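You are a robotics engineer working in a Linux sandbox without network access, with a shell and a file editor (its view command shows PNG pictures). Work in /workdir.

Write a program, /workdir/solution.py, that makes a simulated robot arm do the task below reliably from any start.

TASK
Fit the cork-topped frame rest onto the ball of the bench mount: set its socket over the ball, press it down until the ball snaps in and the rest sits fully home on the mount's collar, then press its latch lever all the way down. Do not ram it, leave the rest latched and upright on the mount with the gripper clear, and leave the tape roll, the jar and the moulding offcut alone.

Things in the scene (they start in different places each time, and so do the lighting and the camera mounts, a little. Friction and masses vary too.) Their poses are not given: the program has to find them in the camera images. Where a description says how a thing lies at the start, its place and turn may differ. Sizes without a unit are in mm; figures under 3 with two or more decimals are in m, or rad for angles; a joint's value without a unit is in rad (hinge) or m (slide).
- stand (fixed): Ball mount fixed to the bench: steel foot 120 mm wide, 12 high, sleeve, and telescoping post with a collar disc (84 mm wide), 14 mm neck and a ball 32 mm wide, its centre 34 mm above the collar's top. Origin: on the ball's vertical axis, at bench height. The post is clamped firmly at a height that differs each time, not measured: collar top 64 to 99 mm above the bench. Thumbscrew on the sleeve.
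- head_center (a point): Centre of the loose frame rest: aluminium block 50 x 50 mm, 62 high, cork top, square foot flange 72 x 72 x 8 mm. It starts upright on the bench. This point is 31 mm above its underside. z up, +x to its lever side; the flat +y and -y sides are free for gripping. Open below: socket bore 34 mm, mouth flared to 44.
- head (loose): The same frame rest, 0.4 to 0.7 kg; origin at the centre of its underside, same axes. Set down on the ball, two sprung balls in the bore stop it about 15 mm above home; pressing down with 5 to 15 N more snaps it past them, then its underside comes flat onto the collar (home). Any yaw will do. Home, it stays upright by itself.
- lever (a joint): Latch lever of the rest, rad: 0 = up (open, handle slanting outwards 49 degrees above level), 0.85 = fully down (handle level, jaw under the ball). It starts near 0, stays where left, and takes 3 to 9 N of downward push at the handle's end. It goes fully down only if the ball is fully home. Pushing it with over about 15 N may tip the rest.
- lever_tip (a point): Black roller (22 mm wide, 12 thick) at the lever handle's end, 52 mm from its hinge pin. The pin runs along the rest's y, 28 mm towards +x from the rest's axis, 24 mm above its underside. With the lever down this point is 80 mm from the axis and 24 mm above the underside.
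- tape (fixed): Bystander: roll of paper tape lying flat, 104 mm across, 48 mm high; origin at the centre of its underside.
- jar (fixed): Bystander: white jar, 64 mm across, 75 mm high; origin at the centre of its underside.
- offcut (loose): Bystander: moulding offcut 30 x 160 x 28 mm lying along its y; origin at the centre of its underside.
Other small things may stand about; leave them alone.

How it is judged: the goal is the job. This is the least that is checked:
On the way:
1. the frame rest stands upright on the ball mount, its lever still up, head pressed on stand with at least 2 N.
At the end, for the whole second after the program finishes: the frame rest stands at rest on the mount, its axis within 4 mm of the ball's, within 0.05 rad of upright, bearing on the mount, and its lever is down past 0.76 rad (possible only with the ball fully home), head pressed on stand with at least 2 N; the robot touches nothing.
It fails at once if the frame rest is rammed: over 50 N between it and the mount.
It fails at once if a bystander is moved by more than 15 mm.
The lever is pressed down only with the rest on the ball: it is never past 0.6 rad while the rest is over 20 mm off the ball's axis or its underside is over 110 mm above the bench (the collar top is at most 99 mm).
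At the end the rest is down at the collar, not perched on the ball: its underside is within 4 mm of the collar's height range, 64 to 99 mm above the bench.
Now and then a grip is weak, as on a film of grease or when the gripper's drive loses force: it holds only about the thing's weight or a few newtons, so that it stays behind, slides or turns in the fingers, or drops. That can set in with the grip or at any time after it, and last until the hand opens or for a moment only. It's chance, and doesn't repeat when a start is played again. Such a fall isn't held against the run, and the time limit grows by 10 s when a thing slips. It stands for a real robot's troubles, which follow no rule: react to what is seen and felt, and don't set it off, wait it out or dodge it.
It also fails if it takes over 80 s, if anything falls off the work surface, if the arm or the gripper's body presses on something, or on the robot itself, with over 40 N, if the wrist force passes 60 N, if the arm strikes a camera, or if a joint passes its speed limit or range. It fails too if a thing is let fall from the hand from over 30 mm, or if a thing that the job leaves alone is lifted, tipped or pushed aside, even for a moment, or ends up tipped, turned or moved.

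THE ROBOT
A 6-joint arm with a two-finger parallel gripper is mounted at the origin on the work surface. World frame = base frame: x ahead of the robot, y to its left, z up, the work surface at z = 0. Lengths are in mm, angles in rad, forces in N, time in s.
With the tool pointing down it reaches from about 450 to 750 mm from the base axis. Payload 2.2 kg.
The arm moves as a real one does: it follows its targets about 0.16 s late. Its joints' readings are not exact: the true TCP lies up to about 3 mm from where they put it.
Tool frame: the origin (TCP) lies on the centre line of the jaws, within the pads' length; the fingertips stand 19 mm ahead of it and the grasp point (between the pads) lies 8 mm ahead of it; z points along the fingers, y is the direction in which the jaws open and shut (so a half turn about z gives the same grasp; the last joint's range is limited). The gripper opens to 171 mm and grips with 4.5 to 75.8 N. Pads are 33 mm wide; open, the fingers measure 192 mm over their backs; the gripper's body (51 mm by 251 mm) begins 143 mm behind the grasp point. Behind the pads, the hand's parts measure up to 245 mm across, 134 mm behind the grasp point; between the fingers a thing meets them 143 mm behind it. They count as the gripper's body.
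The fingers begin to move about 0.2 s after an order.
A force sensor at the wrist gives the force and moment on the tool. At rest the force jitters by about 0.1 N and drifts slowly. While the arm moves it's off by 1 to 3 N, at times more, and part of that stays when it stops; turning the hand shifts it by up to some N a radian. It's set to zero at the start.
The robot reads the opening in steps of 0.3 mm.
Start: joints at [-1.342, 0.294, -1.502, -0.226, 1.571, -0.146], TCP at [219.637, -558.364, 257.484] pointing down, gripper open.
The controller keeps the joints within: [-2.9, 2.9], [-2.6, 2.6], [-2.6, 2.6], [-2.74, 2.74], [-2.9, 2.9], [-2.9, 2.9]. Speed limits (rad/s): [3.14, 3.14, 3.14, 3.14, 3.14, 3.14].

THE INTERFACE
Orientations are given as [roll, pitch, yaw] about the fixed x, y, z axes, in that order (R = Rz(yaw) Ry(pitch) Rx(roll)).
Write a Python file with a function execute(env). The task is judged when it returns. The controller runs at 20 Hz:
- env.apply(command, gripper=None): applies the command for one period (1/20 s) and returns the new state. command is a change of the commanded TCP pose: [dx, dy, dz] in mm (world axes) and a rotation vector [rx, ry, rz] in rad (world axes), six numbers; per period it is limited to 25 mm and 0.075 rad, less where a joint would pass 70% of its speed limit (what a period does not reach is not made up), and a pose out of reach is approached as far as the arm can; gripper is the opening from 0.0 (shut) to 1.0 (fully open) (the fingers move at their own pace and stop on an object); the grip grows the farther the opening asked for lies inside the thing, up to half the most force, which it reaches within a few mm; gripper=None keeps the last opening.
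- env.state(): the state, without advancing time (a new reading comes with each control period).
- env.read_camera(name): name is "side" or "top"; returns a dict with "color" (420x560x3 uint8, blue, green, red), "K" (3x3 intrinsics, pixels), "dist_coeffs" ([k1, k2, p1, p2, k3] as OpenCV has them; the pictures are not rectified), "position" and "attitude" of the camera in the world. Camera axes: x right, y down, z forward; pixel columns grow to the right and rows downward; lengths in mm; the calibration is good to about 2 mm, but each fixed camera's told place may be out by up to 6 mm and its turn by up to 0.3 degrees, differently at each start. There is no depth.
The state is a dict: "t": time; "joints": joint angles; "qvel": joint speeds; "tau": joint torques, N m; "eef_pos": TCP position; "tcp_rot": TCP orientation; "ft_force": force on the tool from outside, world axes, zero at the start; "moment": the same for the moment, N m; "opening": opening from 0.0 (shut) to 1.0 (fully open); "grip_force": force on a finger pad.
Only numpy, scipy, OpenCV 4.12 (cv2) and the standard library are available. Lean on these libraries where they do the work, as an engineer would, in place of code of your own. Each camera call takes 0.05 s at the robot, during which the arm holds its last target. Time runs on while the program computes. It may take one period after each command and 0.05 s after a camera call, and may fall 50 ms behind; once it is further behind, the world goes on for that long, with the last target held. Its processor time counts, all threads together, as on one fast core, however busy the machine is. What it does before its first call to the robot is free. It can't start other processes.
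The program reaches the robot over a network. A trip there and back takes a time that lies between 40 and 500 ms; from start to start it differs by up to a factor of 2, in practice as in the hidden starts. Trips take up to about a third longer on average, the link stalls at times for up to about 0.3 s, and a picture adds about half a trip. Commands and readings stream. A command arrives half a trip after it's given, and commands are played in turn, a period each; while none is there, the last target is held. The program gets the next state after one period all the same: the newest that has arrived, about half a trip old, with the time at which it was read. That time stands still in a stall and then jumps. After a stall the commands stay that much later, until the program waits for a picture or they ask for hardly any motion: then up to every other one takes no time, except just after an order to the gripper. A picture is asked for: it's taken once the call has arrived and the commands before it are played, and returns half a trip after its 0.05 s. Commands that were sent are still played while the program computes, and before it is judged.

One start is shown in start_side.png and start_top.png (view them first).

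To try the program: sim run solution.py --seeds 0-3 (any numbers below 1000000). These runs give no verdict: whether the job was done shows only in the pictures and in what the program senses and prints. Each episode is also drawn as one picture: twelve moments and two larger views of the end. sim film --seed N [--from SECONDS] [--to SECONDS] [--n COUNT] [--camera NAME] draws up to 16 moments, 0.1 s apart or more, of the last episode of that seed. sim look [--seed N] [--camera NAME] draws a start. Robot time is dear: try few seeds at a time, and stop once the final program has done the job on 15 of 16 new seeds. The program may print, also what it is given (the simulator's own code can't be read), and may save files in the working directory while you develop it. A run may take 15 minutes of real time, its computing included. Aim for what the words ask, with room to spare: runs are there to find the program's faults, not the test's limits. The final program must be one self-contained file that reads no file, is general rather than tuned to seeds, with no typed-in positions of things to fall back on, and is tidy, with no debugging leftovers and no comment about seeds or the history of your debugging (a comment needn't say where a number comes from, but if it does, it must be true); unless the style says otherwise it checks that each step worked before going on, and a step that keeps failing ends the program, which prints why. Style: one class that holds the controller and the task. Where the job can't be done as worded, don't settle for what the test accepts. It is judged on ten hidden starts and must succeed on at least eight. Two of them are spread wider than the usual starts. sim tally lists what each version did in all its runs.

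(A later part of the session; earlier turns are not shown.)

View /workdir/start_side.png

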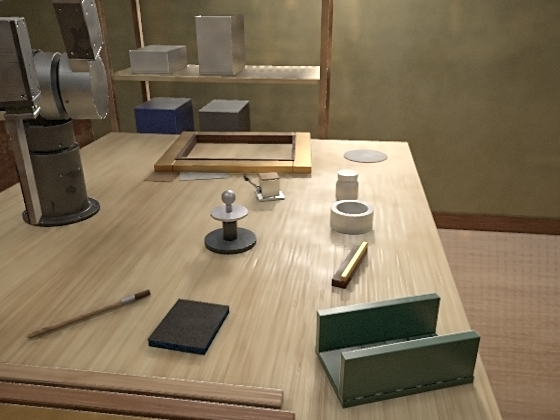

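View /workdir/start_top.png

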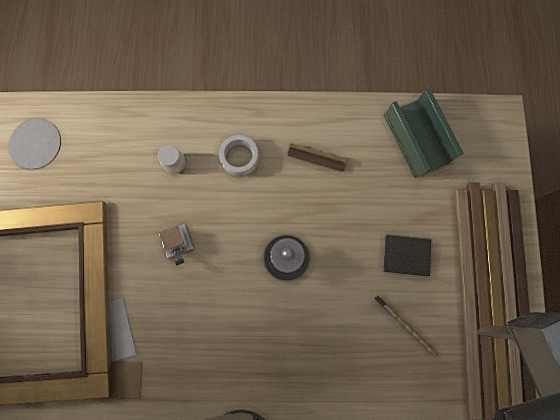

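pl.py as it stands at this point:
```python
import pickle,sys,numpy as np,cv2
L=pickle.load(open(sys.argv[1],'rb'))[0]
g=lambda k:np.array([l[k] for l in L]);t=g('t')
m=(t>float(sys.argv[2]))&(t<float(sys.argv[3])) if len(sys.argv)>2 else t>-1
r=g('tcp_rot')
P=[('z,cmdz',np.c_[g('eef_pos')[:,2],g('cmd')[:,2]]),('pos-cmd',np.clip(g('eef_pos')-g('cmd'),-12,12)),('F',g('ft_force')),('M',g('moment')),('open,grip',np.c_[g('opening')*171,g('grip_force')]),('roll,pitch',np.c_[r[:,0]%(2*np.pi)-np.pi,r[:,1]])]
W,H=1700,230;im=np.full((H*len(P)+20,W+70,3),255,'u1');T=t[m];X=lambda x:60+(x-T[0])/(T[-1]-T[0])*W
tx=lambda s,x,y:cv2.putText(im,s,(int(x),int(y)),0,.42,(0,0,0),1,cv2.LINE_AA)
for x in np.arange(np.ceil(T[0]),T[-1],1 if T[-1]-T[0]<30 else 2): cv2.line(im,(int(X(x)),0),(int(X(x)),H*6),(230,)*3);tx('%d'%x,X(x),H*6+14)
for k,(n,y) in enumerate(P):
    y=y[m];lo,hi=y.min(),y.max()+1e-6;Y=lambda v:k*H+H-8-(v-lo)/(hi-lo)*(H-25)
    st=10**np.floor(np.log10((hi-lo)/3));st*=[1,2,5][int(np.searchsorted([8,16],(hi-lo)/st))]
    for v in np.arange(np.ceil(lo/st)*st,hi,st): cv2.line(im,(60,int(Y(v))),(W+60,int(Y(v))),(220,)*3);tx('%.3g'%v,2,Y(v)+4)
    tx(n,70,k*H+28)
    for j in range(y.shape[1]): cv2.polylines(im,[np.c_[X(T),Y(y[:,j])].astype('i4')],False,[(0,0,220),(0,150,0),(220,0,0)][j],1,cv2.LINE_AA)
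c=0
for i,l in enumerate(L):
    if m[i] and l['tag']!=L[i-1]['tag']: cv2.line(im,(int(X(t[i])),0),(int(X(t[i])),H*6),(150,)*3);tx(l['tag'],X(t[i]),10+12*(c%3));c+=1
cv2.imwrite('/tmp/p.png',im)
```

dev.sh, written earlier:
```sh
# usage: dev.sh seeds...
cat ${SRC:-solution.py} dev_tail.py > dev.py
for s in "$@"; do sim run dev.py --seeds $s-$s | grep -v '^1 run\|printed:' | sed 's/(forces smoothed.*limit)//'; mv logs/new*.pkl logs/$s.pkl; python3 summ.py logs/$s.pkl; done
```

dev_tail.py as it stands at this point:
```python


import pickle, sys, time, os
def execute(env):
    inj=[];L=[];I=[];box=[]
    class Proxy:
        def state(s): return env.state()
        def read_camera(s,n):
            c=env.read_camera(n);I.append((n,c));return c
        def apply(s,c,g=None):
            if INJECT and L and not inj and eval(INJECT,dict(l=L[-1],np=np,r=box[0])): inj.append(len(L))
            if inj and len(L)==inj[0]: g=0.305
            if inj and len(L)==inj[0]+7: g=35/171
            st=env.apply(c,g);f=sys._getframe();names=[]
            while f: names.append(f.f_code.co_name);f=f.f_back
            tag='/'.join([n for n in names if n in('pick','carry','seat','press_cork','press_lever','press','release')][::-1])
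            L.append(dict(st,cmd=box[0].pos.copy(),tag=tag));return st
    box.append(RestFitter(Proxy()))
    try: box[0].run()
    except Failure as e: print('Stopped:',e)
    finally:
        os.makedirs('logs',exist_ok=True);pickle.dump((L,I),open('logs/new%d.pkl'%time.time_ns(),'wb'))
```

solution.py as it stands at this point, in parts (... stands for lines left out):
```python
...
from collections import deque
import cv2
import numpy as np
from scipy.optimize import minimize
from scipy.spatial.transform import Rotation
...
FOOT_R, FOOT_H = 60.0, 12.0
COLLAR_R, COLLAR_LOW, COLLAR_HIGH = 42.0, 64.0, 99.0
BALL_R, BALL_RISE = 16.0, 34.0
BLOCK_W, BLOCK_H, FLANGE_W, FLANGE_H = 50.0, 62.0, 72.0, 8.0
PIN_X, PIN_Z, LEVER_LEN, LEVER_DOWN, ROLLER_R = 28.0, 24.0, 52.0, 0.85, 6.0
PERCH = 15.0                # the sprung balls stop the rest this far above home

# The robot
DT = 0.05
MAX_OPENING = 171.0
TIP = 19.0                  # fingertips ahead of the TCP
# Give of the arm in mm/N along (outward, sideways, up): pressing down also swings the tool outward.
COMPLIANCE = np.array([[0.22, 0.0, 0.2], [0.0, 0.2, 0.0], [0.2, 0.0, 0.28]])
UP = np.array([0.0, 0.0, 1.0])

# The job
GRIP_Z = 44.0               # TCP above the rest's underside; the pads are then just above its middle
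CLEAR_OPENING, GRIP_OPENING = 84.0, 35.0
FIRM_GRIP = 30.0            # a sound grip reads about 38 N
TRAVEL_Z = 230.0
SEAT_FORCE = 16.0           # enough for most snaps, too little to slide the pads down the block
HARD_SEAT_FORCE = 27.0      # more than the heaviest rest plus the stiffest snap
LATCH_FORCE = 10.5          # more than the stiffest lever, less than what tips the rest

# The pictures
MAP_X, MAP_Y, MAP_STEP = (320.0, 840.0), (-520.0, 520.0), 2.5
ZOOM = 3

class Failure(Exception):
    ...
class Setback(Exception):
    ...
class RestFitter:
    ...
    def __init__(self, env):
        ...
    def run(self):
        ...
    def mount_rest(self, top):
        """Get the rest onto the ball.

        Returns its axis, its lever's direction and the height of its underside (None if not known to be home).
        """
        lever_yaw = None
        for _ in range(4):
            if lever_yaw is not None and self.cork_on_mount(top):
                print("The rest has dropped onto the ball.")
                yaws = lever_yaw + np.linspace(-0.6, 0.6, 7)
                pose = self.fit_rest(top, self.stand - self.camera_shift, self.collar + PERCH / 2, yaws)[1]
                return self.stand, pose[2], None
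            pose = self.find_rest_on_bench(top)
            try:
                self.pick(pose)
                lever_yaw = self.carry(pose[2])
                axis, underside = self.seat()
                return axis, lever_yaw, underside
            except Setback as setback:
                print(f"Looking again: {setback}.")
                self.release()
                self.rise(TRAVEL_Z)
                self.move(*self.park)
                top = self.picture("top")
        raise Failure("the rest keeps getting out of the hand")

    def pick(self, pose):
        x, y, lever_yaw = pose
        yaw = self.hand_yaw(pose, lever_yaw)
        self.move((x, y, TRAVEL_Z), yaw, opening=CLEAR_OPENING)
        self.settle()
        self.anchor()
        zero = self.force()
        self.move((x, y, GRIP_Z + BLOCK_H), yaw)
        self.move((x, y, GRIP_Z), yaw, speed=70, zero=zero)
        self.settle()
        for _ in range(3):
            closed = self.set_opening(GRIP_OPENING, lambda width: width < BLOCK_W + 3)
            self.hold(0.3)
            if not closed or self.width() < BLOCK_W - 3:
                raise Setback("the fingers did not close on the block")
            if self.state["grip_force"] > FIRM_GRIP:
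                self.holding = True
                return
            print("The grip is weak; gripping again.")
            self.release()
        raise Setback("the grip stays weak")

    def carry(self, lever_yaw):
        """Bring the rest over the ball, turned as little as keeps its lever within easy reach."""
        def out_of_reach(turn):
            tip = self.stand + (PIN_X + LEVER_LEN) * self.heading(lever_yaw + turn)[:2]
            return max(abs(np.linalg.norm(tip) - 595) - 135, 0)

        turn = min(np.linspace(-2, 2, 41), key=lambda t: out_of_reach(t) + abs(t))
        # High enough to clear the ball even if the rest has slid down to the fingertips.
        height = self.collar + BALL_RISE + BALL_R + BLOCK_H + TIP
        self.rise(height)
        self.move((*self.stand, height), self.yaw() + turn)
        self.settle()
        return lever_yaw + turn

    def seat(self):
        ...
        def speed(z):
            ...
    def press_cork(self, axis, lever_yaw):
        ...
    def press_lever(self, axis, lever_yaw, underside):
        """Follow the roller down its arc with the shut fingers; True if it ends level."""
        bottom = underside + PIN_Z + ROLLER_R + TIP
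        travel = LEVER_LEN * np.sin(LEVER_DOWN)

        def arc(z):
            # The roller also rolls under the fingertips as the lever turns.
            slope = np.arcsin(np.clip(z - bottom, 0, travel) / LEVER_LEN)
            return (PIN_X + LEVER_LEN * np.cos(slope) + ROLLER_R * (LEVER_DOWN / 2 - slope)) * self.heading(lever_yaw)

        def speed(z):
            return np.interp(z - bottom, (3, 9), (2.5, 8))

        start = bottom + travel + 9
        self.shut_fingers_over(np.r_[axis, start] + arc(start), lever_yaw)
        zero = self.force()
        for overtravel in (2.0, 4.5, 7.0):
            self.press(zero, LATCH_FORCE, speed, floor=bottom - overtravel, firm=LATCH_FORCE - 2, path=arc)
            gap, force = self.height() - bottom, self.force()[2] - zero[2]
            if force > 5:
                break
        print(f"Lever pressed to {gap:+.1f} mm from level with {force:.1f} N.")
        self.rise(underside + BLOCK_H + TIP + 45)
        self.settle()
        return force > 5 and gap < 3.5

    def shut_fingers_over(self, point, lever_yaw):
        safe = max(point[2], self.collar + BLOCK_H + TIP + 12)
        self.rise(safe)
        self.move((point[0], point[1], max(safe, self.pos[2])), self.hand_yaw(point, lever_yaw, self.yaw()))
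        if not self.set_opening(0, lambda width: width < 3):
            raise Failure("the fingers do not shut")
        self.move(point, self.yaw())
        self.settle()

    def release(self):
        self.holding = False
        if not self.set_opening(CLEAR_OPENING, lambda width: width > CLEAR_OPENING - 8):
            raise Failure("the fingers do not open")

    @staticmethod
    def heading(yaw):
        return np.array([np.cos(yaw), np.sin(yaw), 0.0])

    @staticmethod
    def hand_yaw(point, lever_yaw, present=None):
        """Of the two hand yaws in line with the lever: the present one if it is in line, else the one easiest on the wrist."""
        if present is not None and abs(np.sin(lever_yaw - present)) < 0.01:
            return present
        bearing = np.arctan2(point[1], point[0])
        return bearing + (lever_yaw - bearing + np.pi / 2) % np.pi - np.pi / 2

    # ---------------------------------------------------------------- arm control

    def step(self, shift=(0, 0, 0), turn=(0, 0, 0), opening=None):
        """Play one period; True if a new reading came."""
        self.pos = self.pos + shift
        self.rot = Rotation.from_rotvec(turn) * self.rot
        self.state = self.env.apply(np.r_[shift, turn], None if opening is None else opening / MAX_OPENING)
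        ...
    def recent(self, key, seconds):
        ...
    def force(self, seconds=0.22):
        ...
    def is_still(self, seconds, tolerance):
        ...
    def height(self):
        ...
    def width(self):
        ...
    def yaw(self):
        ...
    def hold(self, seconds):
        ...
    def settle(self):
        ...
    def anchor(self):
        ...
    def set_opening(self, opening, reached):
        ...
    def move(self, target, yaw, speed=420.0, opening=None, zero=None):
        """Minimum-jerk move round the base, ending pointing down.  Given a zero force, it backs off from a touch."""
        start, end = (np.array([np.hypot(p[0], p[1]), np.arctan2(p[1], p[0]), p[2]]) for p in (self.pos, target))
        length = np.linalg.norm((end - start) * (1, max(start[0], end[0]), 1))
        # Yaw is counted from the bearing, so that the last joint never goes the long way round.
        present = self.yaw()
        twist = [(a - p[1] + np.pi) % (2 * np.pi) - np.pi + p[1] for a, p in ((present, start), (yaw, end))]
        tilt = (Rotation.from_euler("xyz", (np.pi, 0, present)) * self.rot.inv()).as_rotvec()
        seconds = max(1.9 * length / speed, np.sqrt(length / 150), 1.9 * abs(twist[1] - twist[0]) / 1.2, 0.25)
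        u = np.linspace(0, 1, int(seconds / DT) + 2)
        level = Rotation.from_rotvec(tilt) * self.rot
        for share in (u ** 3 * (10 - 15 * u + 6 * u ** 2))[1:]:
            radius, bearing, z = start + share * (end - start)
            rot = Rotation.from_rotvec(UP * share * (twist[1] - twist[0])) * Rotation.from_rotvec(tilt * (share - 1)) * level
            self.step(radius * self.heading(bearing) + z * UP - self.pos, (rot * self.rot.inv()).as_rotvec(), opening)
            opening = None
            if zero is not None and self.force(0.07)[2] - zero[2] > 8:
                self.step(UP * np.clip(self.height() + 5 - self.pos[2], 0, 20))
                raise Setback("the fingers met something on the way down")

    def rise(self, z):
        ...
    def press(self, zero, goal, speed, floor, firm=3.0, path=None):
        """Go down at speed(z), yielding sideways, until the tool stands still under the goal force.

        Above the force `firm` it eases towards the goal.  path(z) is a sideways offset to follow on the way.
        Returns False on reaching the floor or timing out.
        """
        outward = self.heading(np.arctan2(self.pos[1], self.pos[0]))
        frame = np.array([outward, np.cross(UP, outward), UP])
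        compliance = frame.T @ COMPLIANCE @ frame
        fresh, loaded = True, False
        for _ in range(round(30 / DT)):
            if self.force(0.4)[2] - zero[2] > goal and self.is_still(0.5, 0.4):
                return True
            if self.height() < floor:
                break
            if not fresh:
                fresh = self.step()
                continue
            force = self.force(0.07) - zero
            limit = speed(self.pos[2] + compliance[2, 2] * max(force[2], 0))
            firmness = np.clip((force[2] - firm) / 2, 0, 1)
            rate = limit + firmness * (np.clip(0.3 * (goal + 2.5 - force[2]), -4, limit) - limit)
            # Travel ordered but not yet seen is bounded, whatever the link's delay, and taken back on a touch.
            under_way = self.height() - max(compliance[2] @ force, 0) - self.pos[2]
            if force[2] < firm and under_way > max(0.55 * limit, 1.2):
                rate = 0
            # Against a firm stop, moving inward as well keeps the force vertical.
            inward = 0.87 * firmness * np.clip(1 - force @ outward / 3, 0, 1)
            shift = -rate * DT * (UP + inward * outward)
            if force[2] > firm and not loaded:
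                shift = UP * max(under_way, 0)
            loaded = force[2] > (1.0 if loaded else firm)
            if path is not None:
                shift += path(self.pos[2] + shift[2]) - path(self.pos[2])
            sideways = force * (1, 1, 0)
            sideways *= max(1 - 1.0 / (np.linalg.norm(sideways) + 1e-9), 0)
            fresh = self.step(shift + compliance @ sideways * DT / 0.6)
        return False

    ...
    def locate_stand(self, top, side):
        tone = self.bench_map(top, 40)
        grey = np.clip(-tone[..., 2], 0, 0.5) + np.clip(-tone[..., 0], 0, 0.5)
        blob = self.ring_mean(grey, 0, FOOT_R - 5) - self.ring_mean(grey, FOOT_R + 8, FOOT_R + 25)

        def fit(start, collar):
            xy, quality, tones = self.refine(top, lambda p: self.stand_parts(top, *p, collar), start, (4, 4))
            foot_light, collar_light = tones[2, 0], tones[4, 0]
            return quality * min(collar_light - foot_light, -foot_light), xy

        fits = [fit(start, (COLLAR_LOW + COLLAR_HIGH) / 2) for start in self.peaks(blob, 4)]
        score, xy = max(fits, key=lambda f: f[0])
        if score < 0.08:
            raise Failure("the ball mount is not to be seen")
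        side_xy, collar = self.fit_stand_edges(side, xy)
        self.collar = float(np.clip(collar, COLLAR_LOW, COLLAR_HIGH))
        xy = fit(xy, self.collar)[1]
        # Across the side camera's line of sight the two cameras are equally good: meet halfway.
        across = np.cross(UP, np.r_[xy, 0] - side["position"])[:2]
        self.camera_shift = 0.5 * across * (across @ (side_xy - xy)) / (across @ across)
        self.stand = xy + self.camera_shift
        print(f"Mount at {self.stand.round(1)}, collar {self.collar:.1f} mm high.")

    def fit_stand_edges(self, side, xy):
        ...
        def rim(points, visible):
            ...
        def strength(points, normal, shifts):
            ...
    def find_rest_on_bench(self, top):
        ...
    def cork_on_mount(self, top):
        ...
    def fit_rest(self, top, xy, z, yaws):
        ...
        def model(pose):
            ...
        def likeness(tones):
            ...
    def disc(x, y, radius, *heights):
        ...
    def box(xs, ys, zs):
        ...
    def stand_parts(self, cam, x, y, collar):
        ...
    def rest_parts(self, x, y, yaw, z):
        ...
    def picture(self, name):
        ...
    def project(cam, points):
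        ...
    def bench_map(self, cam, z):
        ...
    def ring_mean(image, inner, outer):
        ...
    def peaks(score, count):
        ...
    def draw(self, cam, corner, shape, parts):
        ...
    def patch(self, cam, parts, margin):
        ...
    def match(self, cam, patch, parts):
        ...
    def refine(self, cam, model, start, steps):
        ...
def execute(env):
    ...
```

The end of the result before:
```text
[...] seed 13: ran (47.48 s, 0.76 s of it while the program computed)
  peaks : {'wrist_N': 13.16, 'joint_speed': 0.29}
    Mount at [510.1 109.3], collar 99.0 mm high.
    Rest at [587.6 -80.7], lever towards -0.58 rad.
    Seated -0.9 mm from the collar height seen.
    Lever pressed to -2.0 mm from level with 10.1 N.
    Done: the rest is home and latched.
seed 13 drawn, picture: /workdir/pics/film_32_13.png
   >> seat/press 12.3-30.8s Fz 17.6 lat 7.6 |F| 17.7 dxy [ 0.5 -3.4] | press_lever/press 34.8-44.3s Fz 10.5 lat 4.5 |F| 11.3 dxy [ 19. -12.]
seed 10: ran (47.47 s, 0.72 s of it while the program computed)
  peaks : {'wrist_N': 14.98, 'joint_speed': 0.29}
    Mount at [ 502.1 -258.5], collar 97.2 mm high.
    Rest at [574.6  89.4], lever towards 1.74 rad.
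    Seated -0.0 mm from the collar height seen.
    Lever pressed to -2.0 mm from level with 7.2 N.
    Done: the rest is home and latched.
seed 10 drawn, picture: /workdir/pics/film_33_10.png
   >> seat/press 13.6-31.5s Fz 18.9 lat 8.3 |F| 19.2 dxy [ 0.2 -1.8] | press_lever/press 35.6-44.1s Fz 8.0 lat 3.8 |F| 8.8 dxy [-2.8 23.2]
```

```bash
cd /workdir; INJ="l['tag']=='carry' and l['cmd'][2]>190 and np.hypot(*(l['cmd'][:2]-r.stand))<330" bash dev.sh 4 10; INJ="l['tag']=='seat/press' and l['cmd'][2]<r.collar+125" bash dev.sh 7 1; INJ="l['tag']=='carry' and l['cmd'][2]>80" bash dev.sh 13
```

```text
seed 4: ran (64.81 s, 1.09 s of it while the program computed)
  peaks : {'wrist_N': 14.42, 'joint_speed': 0.24}
    Mount at [ 585.  -135.5], collar 82.5 mm high.
    Rest at [668.  123.9], lever towards -2.47 rad.
    Looking again: the rest slipped out of the fingers.
    Rest at [687.4 171.1], lever towards -2.53 rad.
    Seated +0.3 mm from the collar height seen.
    Lever pressed to -2.0 mm from level with 7.6 N.
    Done: the rest is home and latched.
seed 4 drawn, picture: /workdir/pics/film_34_4.png
   >> seat/press 31.1-48.3s Fz 18.0 lat 13.9 |F| 18.1 dxy [ 0.5 -3.7] | press_lever/press 52.3-61.4s Fz 7.9 lat 2.0 |F| 8.0 dxy [-17.5 -13.8]
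seed 10: ran (60.57 s, 1.12 s of it while the program computed)
  peaks : {'wrist_N': 14.61, 'joint_speed': 0.34}
    Mount at [ 502.1 -258.5], collar 97.2 mm high.
    Rest at [574.6  89.4], lever towards 1.74 rad.
    Looking again: the rest slipped out of the fingers.
    Rest at [520.7 -30.3], lever towards 1.58 rad.
    Seated +0.3 mm from the collar height seen.
    Lever pressed to -2.0 mm from level with 7.8 N.
    Done: the rest is home and latched.
seed 10 drawn, picture: /workdir/pics/film_35_10.png
   >> seat/press 27.7-44.2s Fz 18.1 lat 13.2 |F| 18.4 dxy [-0.4 -0.8] | press_lever/press 48.3-57.2s Fz 8.2 lat 2.6 |F| 8.6 dxy [ 1.1 22.7]
seed 7: ran (50.78 s, 0.75 s of it while the program computed)
  peaks : {'wrist_N': 19.51, 'joint_speed': 0.24}
    Mount at [515.6 143.8], collar 82.5 mm high.
    Rest at [ 651.9 -101.4], lever towards 0.81 rad.
    Looking again: the rest slipped out of the fingers.
    The rest has dropped onto the ball.
    Lever pressed to -4.1 mm from level with 11.3 N.
    Done: the rest is home and latched.
seed 7 drawn, picture: /workdir/pics/film_36_7.png
   >> seat/press 13.2-14.4s Fz 5.6 lat 1.1 |F| 5.6 dxy [-0.2  0. ] | press_cork/press 26.6-35.6s Fz 18.9 lat 3.0 |F| 19.1 dxy [ 0.8 -0. ] | press_lever/press 37.5-47.5s Fz 11.8 lat 2.4 |F| 12.0 dxy [17.3 16.3]
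seed 1: ran (45.27 s, 0.75 s of it while the program computed)
  peaks : {'wrist_N': 22.2, 'joint_speed': 0.28}
    Mount at [523.1  79. ], collar 64.0 mm high.
    Rest at [ 516.5 -202.1], lever towards 2.62 rad.
    Looking again: the rest slipped out of the fingers.
    The rest has dropped onto the ball.
    Lever pressed to -2.1 mm from level with 7.0 N.
    Done: the rest is home and latched.
seed 1 drawn, picture: /workdir/pics/film_37_1.png
   >> seat/press 11.9-13.1s Fz 8.9 lat 1.5 |F| 8.9 dxy [-0.1  0. ] | press_cork/press 24.8-31.6s Fz 19.8 lat 9.3 |F| 21.6 dxy [-0.8 -0.2] | press_lever/press 33.5-42.0s Fz 7.3 lat 3.7 |F| 8.2 dxy [-20.5   9.7]
seed 13: ran (60.18 s, 1.12 s of it while the program computed)
  peaks : {'wrist_N': 14.53, 'joint_speed': 0.3}
    Mount at [510.1 109.3], collar 99.0 mm high.
    Rest at [587.6 -80.7], lever towards -0.58 rad.
    Looking again: the rest slipped out of the fingers.
    Rest at [571.9 -90.1], lever towards -0.20 rad.
    Seated -0.8 mm from the collar height seen.
    Lever pressed to -2.1 mm from level with 10.1 N.
    Done: the rest is home and latched.
seed 13 drawn, picture: /workdir/pics/film_38_13.png
   >> seat/press 25.7-43.6s Fz 18.5 lat 12.5 |F| 18.8 dxy [ 1.  -4.5] | press_lever/press 47.6-56.8s Fz 11.0 lat 4.8 |F| 11.8 dxy [21.3 -4.2]
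```

View /workdir/pics/film_36_7.png

```bash
cd /workdir; python3 pl.py logs/7.pkl 24 51
```

View /tmp/p.png

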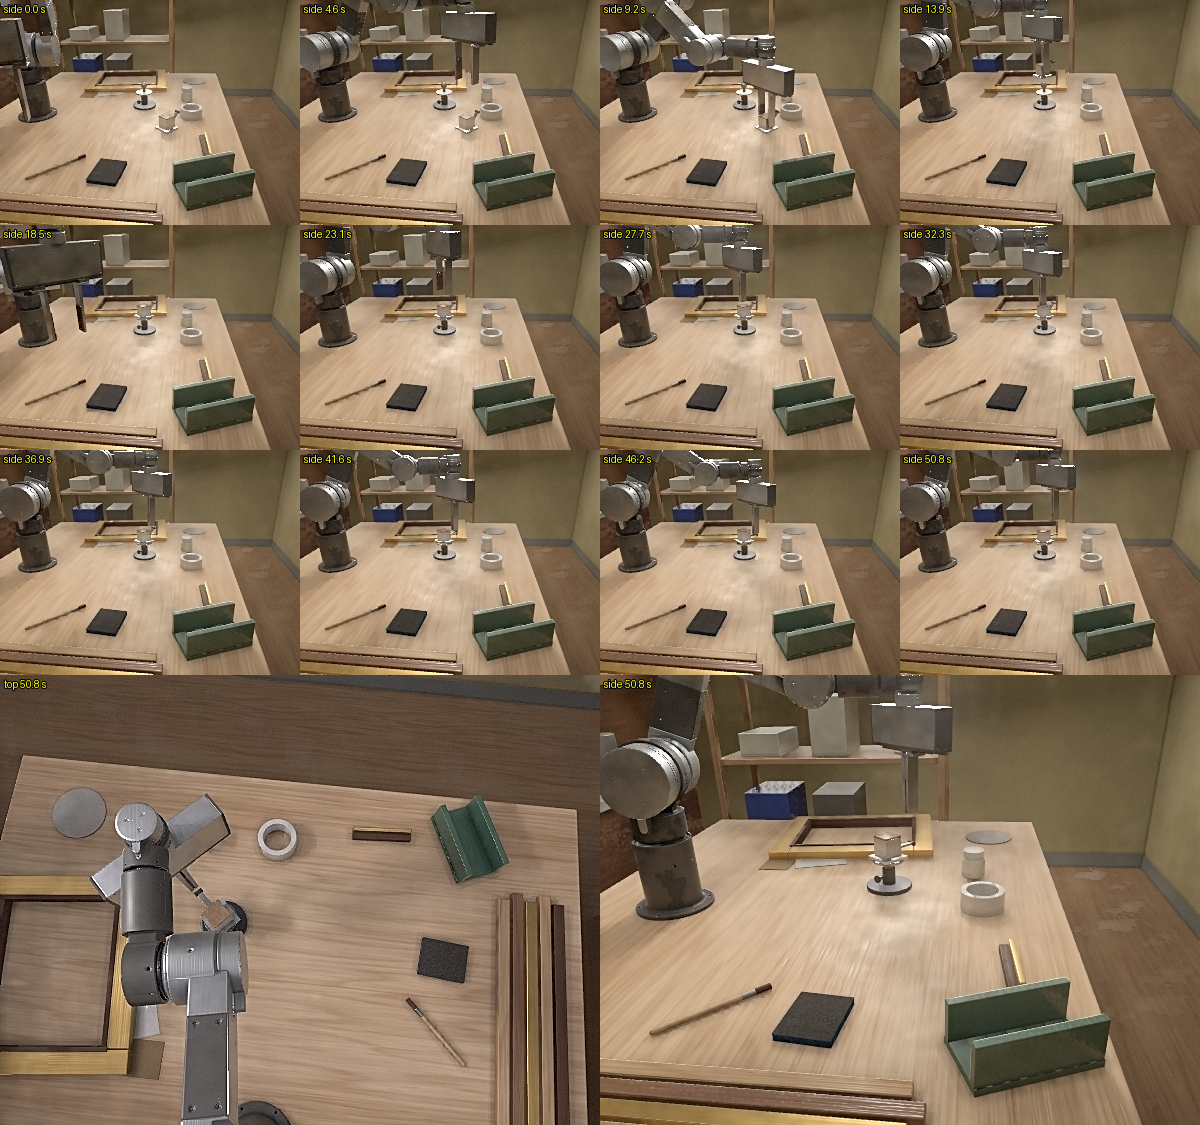

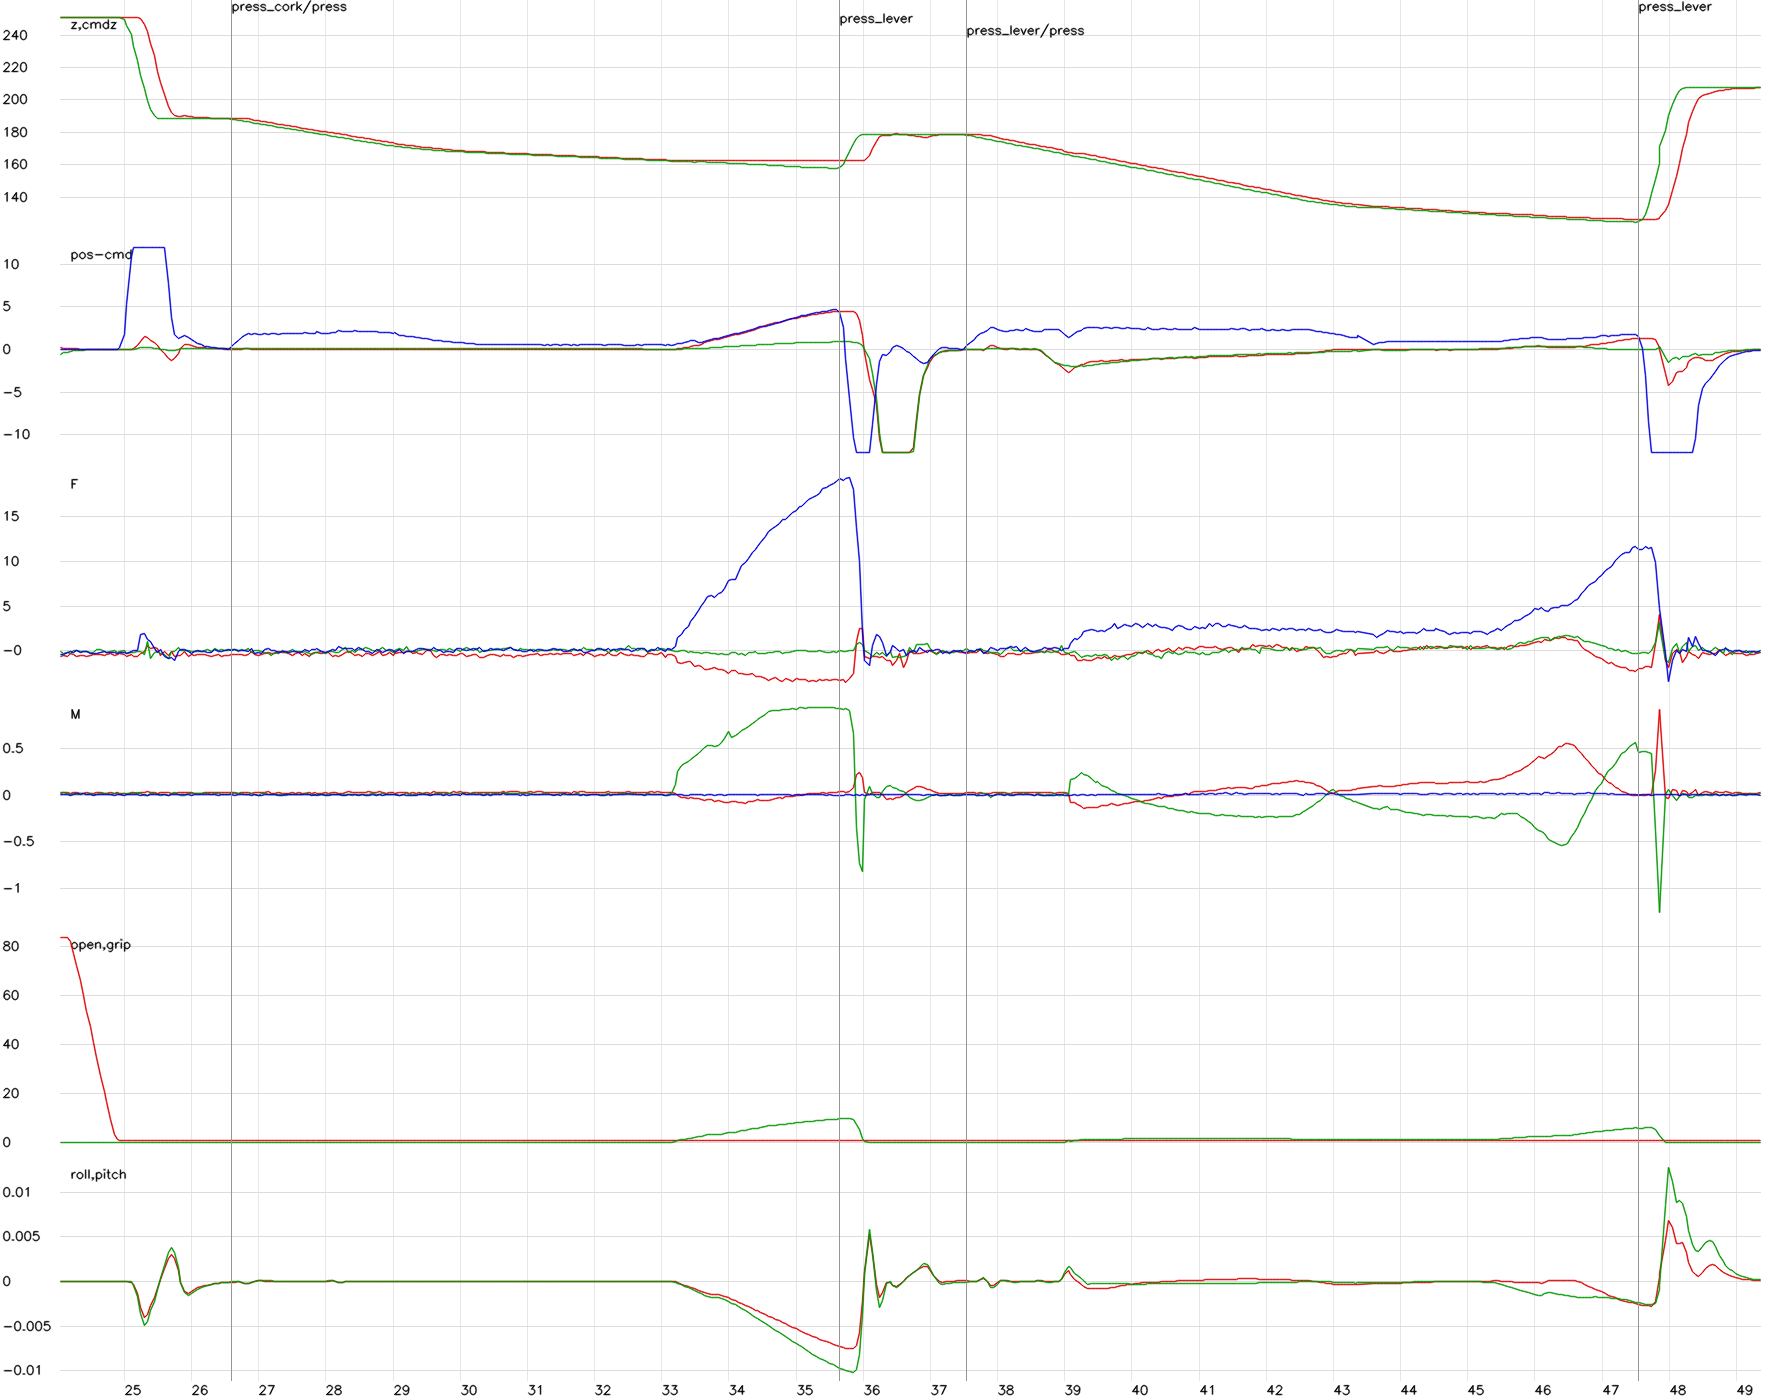

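```bash
cd /workdir; python3 - <<'E'
s=open('solution.py').read()
def rep(a,b):
    global s
    assert a in s,a
    s=s.replace(a,b)
rep('''            try:
                self.pick(pose)
                lever_yaw = self.carry(pose[2])
                axis''','''            yaw, turn = self.plan_yaws(pose)
            lever_yaw = pose[2] + turn
            try:
                self.pick(*pose[:2], yaw)
                self.carry(yaw + turn)
                axis''')
rep('''    def pick(self, pose):
        x, y, lever_yaw = pose
        yaw = self.hand_yaw(pose, lever_yaw)
''','''    def plan_yaws(self, pose):
        """The hand's yaw for the grip and its turn on the way: the least that keeps lever and wrist within reach."""
        def cost(plan):
            yaw, turn = plan
            roller = self.stand + (PIN_X + LEVER_LEN) * self.heading(pose[2] + turn)[:2]
            out_of_reach = max(abs(np.linalg.norm(roller) - 595) - 135, 0)
            twist = max(abs(yaw - self.bearing(pose)), abs(yaw + turn - self.bearing(self.stand)))
            return out_of_reach + 1000 * max(twist - MAX_TWIST, 0) + abs(turn) + 0.1 * twist

        return min(((pose[2] + k * np.pi, turn) for k in range(-2, 3) for turn in np.linspace(-2, 2, 41)), key=cost)

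    def pick(self, x, y, yaw):
''')
a=s.index("    def carry(");b=s.index("        # High enough")
s=s[:a]+'''    def carry(self, yaw):
        """Bring the rest over the ball."""
        away = self.pos[:2] - self.stand
        distance = np.linalg.norm(away)
        if distance < MOUNT_BERTH:
            self.rise(GRIP_Z + 8)
            self.move((*(self.stand + away * MOUNT_BERTH / distance), self.pos[2]), self.yaw())
'''+s[b:]
rep('''self.yaw() + turn)
        self.settle()
        return lever_yaw + turn
''','''yaw)
        self.settle()
''')
a=s.index("    @staticmethod\n    def hand_yaw");b=s.index("    # ---------------------------------------------------------------- arm")
s=s[:a]+'''    @staticmethod
    def bearing(point):
        return np.arctan2(point[1], point[0])

'''+s[b:]
rep('''        self.rise(safe)
        self.move((point[0], point[1], max(safe, self.pos[2])), self.hand_yaw(point, lever_yaw, self.yaw()))
''','''        twist = self.wrap(self.yaw() - self.bearing(self.pos))
        twists = [self.wrap(lever_yaw + flip - self.bearing(point)) for flip in (0, np.pi)]
        twist = min(twists, key=lambda t: abs(t - twist) + 10 * (abs(t) > MAX_TWIST + 0.25))
        self.rise(safe)
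        self.move((point[0], point[1], max(safe, self.pos[2])), self.bearing(point) + twist)
''')
rep('''    @staticmethod
    def bearing(''','''    @staticmethod
    def wrap(angle):
        return (angle + np.pi) % (2 * np.pi) - np.pi

    @staticmethod
    def bearing(''')
rep("np.arctan2(p[1], p[0]), p[2]])","self.bearing(p), p[2]])")
rep("self.heading(np.arctan2(self.pos[1], self.pos[0]))","self.heading(self.bearing(self.pos))")
rep('''        twist = [(a - p[1] + np.pi) % (2 * np.pi) - np.pi + p[1] for a, p in ((present, start), (yaw, end))]
''','''        turn = self.wrap(yaw - end[1]) - self.wrap(present - start[1]) + end[1] - start[1]
''')
rep("abs(twist[1] - twist[0])","abs(turn)");rep("share * (twist[1] - twist[0])","share * turn")
rep("TIP = 19.0 ","MAX_TWIST = 2.3             # of the hand's yaw from its bearing; the last joint ends at 2.9\nTIP = 19.0 ")
rep("TRAVEL_Z = 230.0\n","TRAVEL_Z = 230.0\nMOUNT_BERTH = 125.0         # lifted this far from the mount's axis, the lever clears the collar\n")
open('solution.py','w').write(s)
t=open('dev_tail.py').read()
t=t.replace("g=0.305","g=INJG/171").replace("inj[0]+7: g","inj[0]+INJN and box[0].holding: g")
open('dev_tail.py','w').write(t)
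d=open('dev.sh').read().replace('>> dev.py','>> dev.py; echo "INJG=${G:-52.2};INJN=${N:-7}" >> dev.py')
open('dev.sh','w').write(d)
E
G=49.75 N=9999 INJ="l['tag']=='seat/press' and l['cmd'][2]<r.collar+70" bash dev.sh 2; G=49.8 N=4 INJ="l['tag']=='carry' and l['cmd'][2]>190" bash dev.sh 6 15; python3 - <<'E'
import pickle,numpy as np
for s in (2,6,15):
    L=pickle.load(open(f'logs/{s}.pkl','rb'))[0]
    print([round(l['grip_force']) for l in L if l['tag'] in('carry','seat/press')][::3])
E
```

```text
seed 2: ran (53.47 s, 0.74 s of it while the program computed)
  peaks : {'wrist_N': 20.68, 'joint_speed': 0.27}
    Mount at [449.8 -97.3], collar 86.5 mm high.
    Rest at [609.3  88.4], lever towards 2.75 rad.
    Seated +6.3 mm from the collar height seen.
    Lever pressed to -2.1 mm from level with 6.6 N.
    Done: the rest is home and latched.
seed 2 drawn, picture: /workdir/pics/film_39_2.png
   >> seat/press 14.0-28.5s Fz 17.8 lat 12.7 |F| 21.6 dxy [-6.6 -4.9] | press_cork/press 32.1-39.5s Fz 19.3 lat 3.8 |F| 19.6 dxy [ 0.7 -0.3] | press_lever/press 41.5-50.3s Fz 7.1 lat 2.2 |F| 7.3 dxy [ 5.9 22.5]
seed 6: ran (46.77 s, 0.88 s of it while the program computed)
  peaks : {'wrist_N': 13.97, 'joint_speed': 0.24}
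    Mount at [524.6 -94. ], collar 67.8 mm high.
    Rest at [581.8 213.8], lever towards -1.43 rad.
    Seated +0.2 mm from the collar height seen.
    Lever pressed to -2.0 mm from level with 9.6 N.
    Done: the rest is home and latched.
seed 6 drawn, picture: /workdir/pics/film_40_6.png
   >> seat/press 14.1-30.4s Fz 17.9 lat 7.6 |F| 18.3 dxy [-0.9  0.3] | press_lever/press 34.4-43.4s Fz 10.0 lat 2.4 |F| 10.2 dxy [  4.5 -23.1]
seed 15: ran (44.73 s, 0.66 s of it while the program computed)
  peaks : {'wrist_N': 15.52, 'joint_speed': 0.29}
    Mount at [500.7 -93.7], collar 95.8 mm high.
    Rest at [585.2  64.3], lever towards 1.47 rad.
    Seated +2.9 mm from the collar height seen.
    Lever pressed to -2.0 mm from level with 6.9 N.
    Done: the rest is home and latched.
seed 15 drawn, picture: /workdir/pics/film_41_15.png
   >> seat/press 14.0-28.3s Fz 19.1 lat 6.7 |F| 19.5 dxy [ 1.5 -0.7] | press_lever/press 32.3-41.4s Fz 6.8 lat 2.3 |F| 7.1 dxy [ 3.4 23. ]
[38, 38, 38, 38, 38, 38, 38, 38, 38, 38, 38, 38, 38, 38, 38, 38, 38, 38, 38, 38, 38, 38, 38, 38, 38, 38, 38, 38, 38, 38, 38, 38, 38, 38, 38, 38, 38, 38, 38, 38, 38, 38, 38, 38, 38, 38, 38, 38, 38, 38, 38, 38, 38, 38, 38, 38, 38, 38, 38, 38, 38, 38, 38, 38, 38, 38, 38, 38, 38, 38, 38, 38, 38, 38, 38, 38, 38, 38, 5, 5, 5, 5, 5, 6, 6, 6, 6, 6, 6, 6, 6, 5, 6, 6, 5, 5, 6, 6, 6, 6, 6, 6, 6, 6, 6, 6, 6, 5, 5, 5, 5, 5, 5, 5, 5, 5, 5, 5, 5, 5, 5, 5, 5, 6, 6]
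[38, 38, 38, 38, 38, 38, 38, 38, 38, 9, 38, 38, 38, 38, 38, 38, 38, 38, 38, 38, 38, 38, 38, 38, 38, 38, 38, 38, 38, 38, 38, 38, 38, 38, 38, 38, 38, 38, 38, 38, 38, 38, 38, 38, 38, 38, 38, 38, 38, 38, 38, 38, 38, 38, 38, 38, 38, 38, 38, 38, 38, 38, 38, 38, 38, 38, 38, 38, 38, 38, 38, 38, 38, 38, 38, 38, 38, 38, 38, 38, 38, 38, 38, 38, 38, 38, 38, 38, 38, 38, 38, 38, 38, 38, 38, 38, 38, 38, 38, 38, 38, 38, 38, 38, 38, 38, 38, 38, 38, 38, 38, 38, 38, 38, 38, 38, 38, 38, 38, 38, 38, 38, 38, 38, 38, 38, 38, 38, 38, 38, 38, 38, 38]
[38, 38, 38, 38, 38, 38, 38, 38, 38, 4, 38, 38, 38, 38, 38, 38, 38, 38, 38, 38, 38, 38, 38, 38, 38, 38, 38, 38, 38, 38, 38, 38, 38, 38, 38, 38, 38, 38, 38, 38, 38, 38, 38, 38, 38, 38, 38, 38, 38, 38, 38, 38, 38, 38, 38, 38, 38, 38, 38, 38, 38, 38, 38, 38, 38, 38, 38, 38, 38, 38, 38, 38, 38, 38, 38, 38, 38, 38, 38, 38, 38, 38, 38, 38, 38, 38, 38, 38, 38, 38, 38, 38, 38, 38, 38, 38, 38, 38, 38, 38, 38, 38, 38, 38, 38, 38, 38, 38, 38, 38, 38, 38, 38, 38, 38, 38, 38, 38]
```

```bash
cd /workdir; python3 - <<'E'
s=open('solution.py').read()
a=s.index("        for overtravel in");b=s.index('        print(f"Lever pressed')
s=s[:a]+'''
        def push_to(level):
            self.press(zero, LATCH_FORCE, speed, floor=bottom + level, firm=LATCH_FORCE - 2, path=arc)
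            return self.height() - bottom, self.force()[2] - zero[2]

        # The end stop shows as a rise over the force that merely turns the lever.
        end_force = np.clip(push_to(6)[1] + 2.5, 4.5, LATCH_FORCE - 0.5)
        for level in np.arange(-1.5, -8, -1):
            gap, force = push_to(level)
            if force > end_force:
                break
'''+s[b:]
s=s.replace("return force > 5 and gap < 3.5","return force > end_force and gap < 3.5")
open('solution.py','w').write(s)
E
G=49.9 N=7 INJ="l['tag']=='carry' and l['cmd'][2]>190" bash dev.sh 15 13
sed 's/self.stand = xy + self.camera_shift/self.stand = xy + self.camera_shift + (15, -15)/' solution.py > off.py; SRC=off.py bash dev.sh 6; python3 pl.py logs/6.pkl 12 60
```

View /tmp/p.png

```text
seed 15: ran (63.66 s, 1.12 s of it while the program computed)
  peaks : {'wrist_N': 13.99, 'joint_speed': 0.29}
    Mount at [500.7 -93.7], collar 95.8 mm high.
    Rest at [585.2  64.3], lever towards 1.47 rad.
    Looking again: the rest slipped out of the fingers.
    Rest at [566.6 122.5], lever towards 0.48 rad.
    Seated +2.2 mm from the collar height seen.
    Lever pressed to -1.6 mm from level with 9.6 N.
    Done: the rest is home and latched.
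seed 15 drawn, picture: /workdir/pics/film_42_15.png
   >> seat/press 30.6-47.8s Fz 19.4 lat 9.3 |F| 19.5 dxy [ 3.1 -4.2] | press_lever/press 51.8-60.4s Fz 10.0 lat 2.1 |F| 10.1 dxy [20.9  9.9]
seed 13: ran (59.78 s, 1.31 s of it while the program computed)
  peaks : {'wrist_N': 13.95, 'joint_speed': 0.32}
    Mount at [510.1 109.3], collar 99.0 mm high.
    Rest at [587.6 -80.7], lever towards -0.58 rad.
    Looking again: the rest slipped out of the fingers.
    Rest at [541.6 -26.8], lever towards -0.03 rad.
    Seated +1.9 mm from the collar height seen.
    Lever pressed to -3.6 mm from level with 7.2 N.
    Done: the rest is home and latched.
seed 13 drawn, picture: /workdir/pics/film_43_13.png
   >> seat/press 26.1-43.2s Fz 18.1 lat 9.3 |F| 18.3 dxy [ 3.1 -3.6] | press_lever/press 47.2-56.5s Fz 7.5 lat 1.9 |F| 7.5 dxy [23.5 -0.5]
seed 6: ran (51.48 s, 0.7 s of it while the program computed)
  peaks : {'wrist_N': 30.51, 'joint_speed': 0.24}
    Mount at [ 539.6 -109. ], collar 67.8 mm high.
    Rest at [581.8 213.8], lever towards -1.43 rad.
    Seated +0.2 mm from the collar height seen.
    Lever pressed to -1.7 mm from level with 10.0 N.
    Done: the rest is home and latched.
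seed 6 drawn, picture: /workdir/pics/film_44_6.png
   >> seat/press 13.9-18.8s Fz 17.0 lat 4.8 |F| 17.6 dxy [-0.3  1.5] | seat/press 20.1-35.1s Fz 28.4 lat 21.7 |F| 35.8 dxy [-12.    4.3] | press_lever/press 39.2-48.2s Fz 9.9 lat 2.5 |F| 10.2 dxy [  4.5 -22.9]
```

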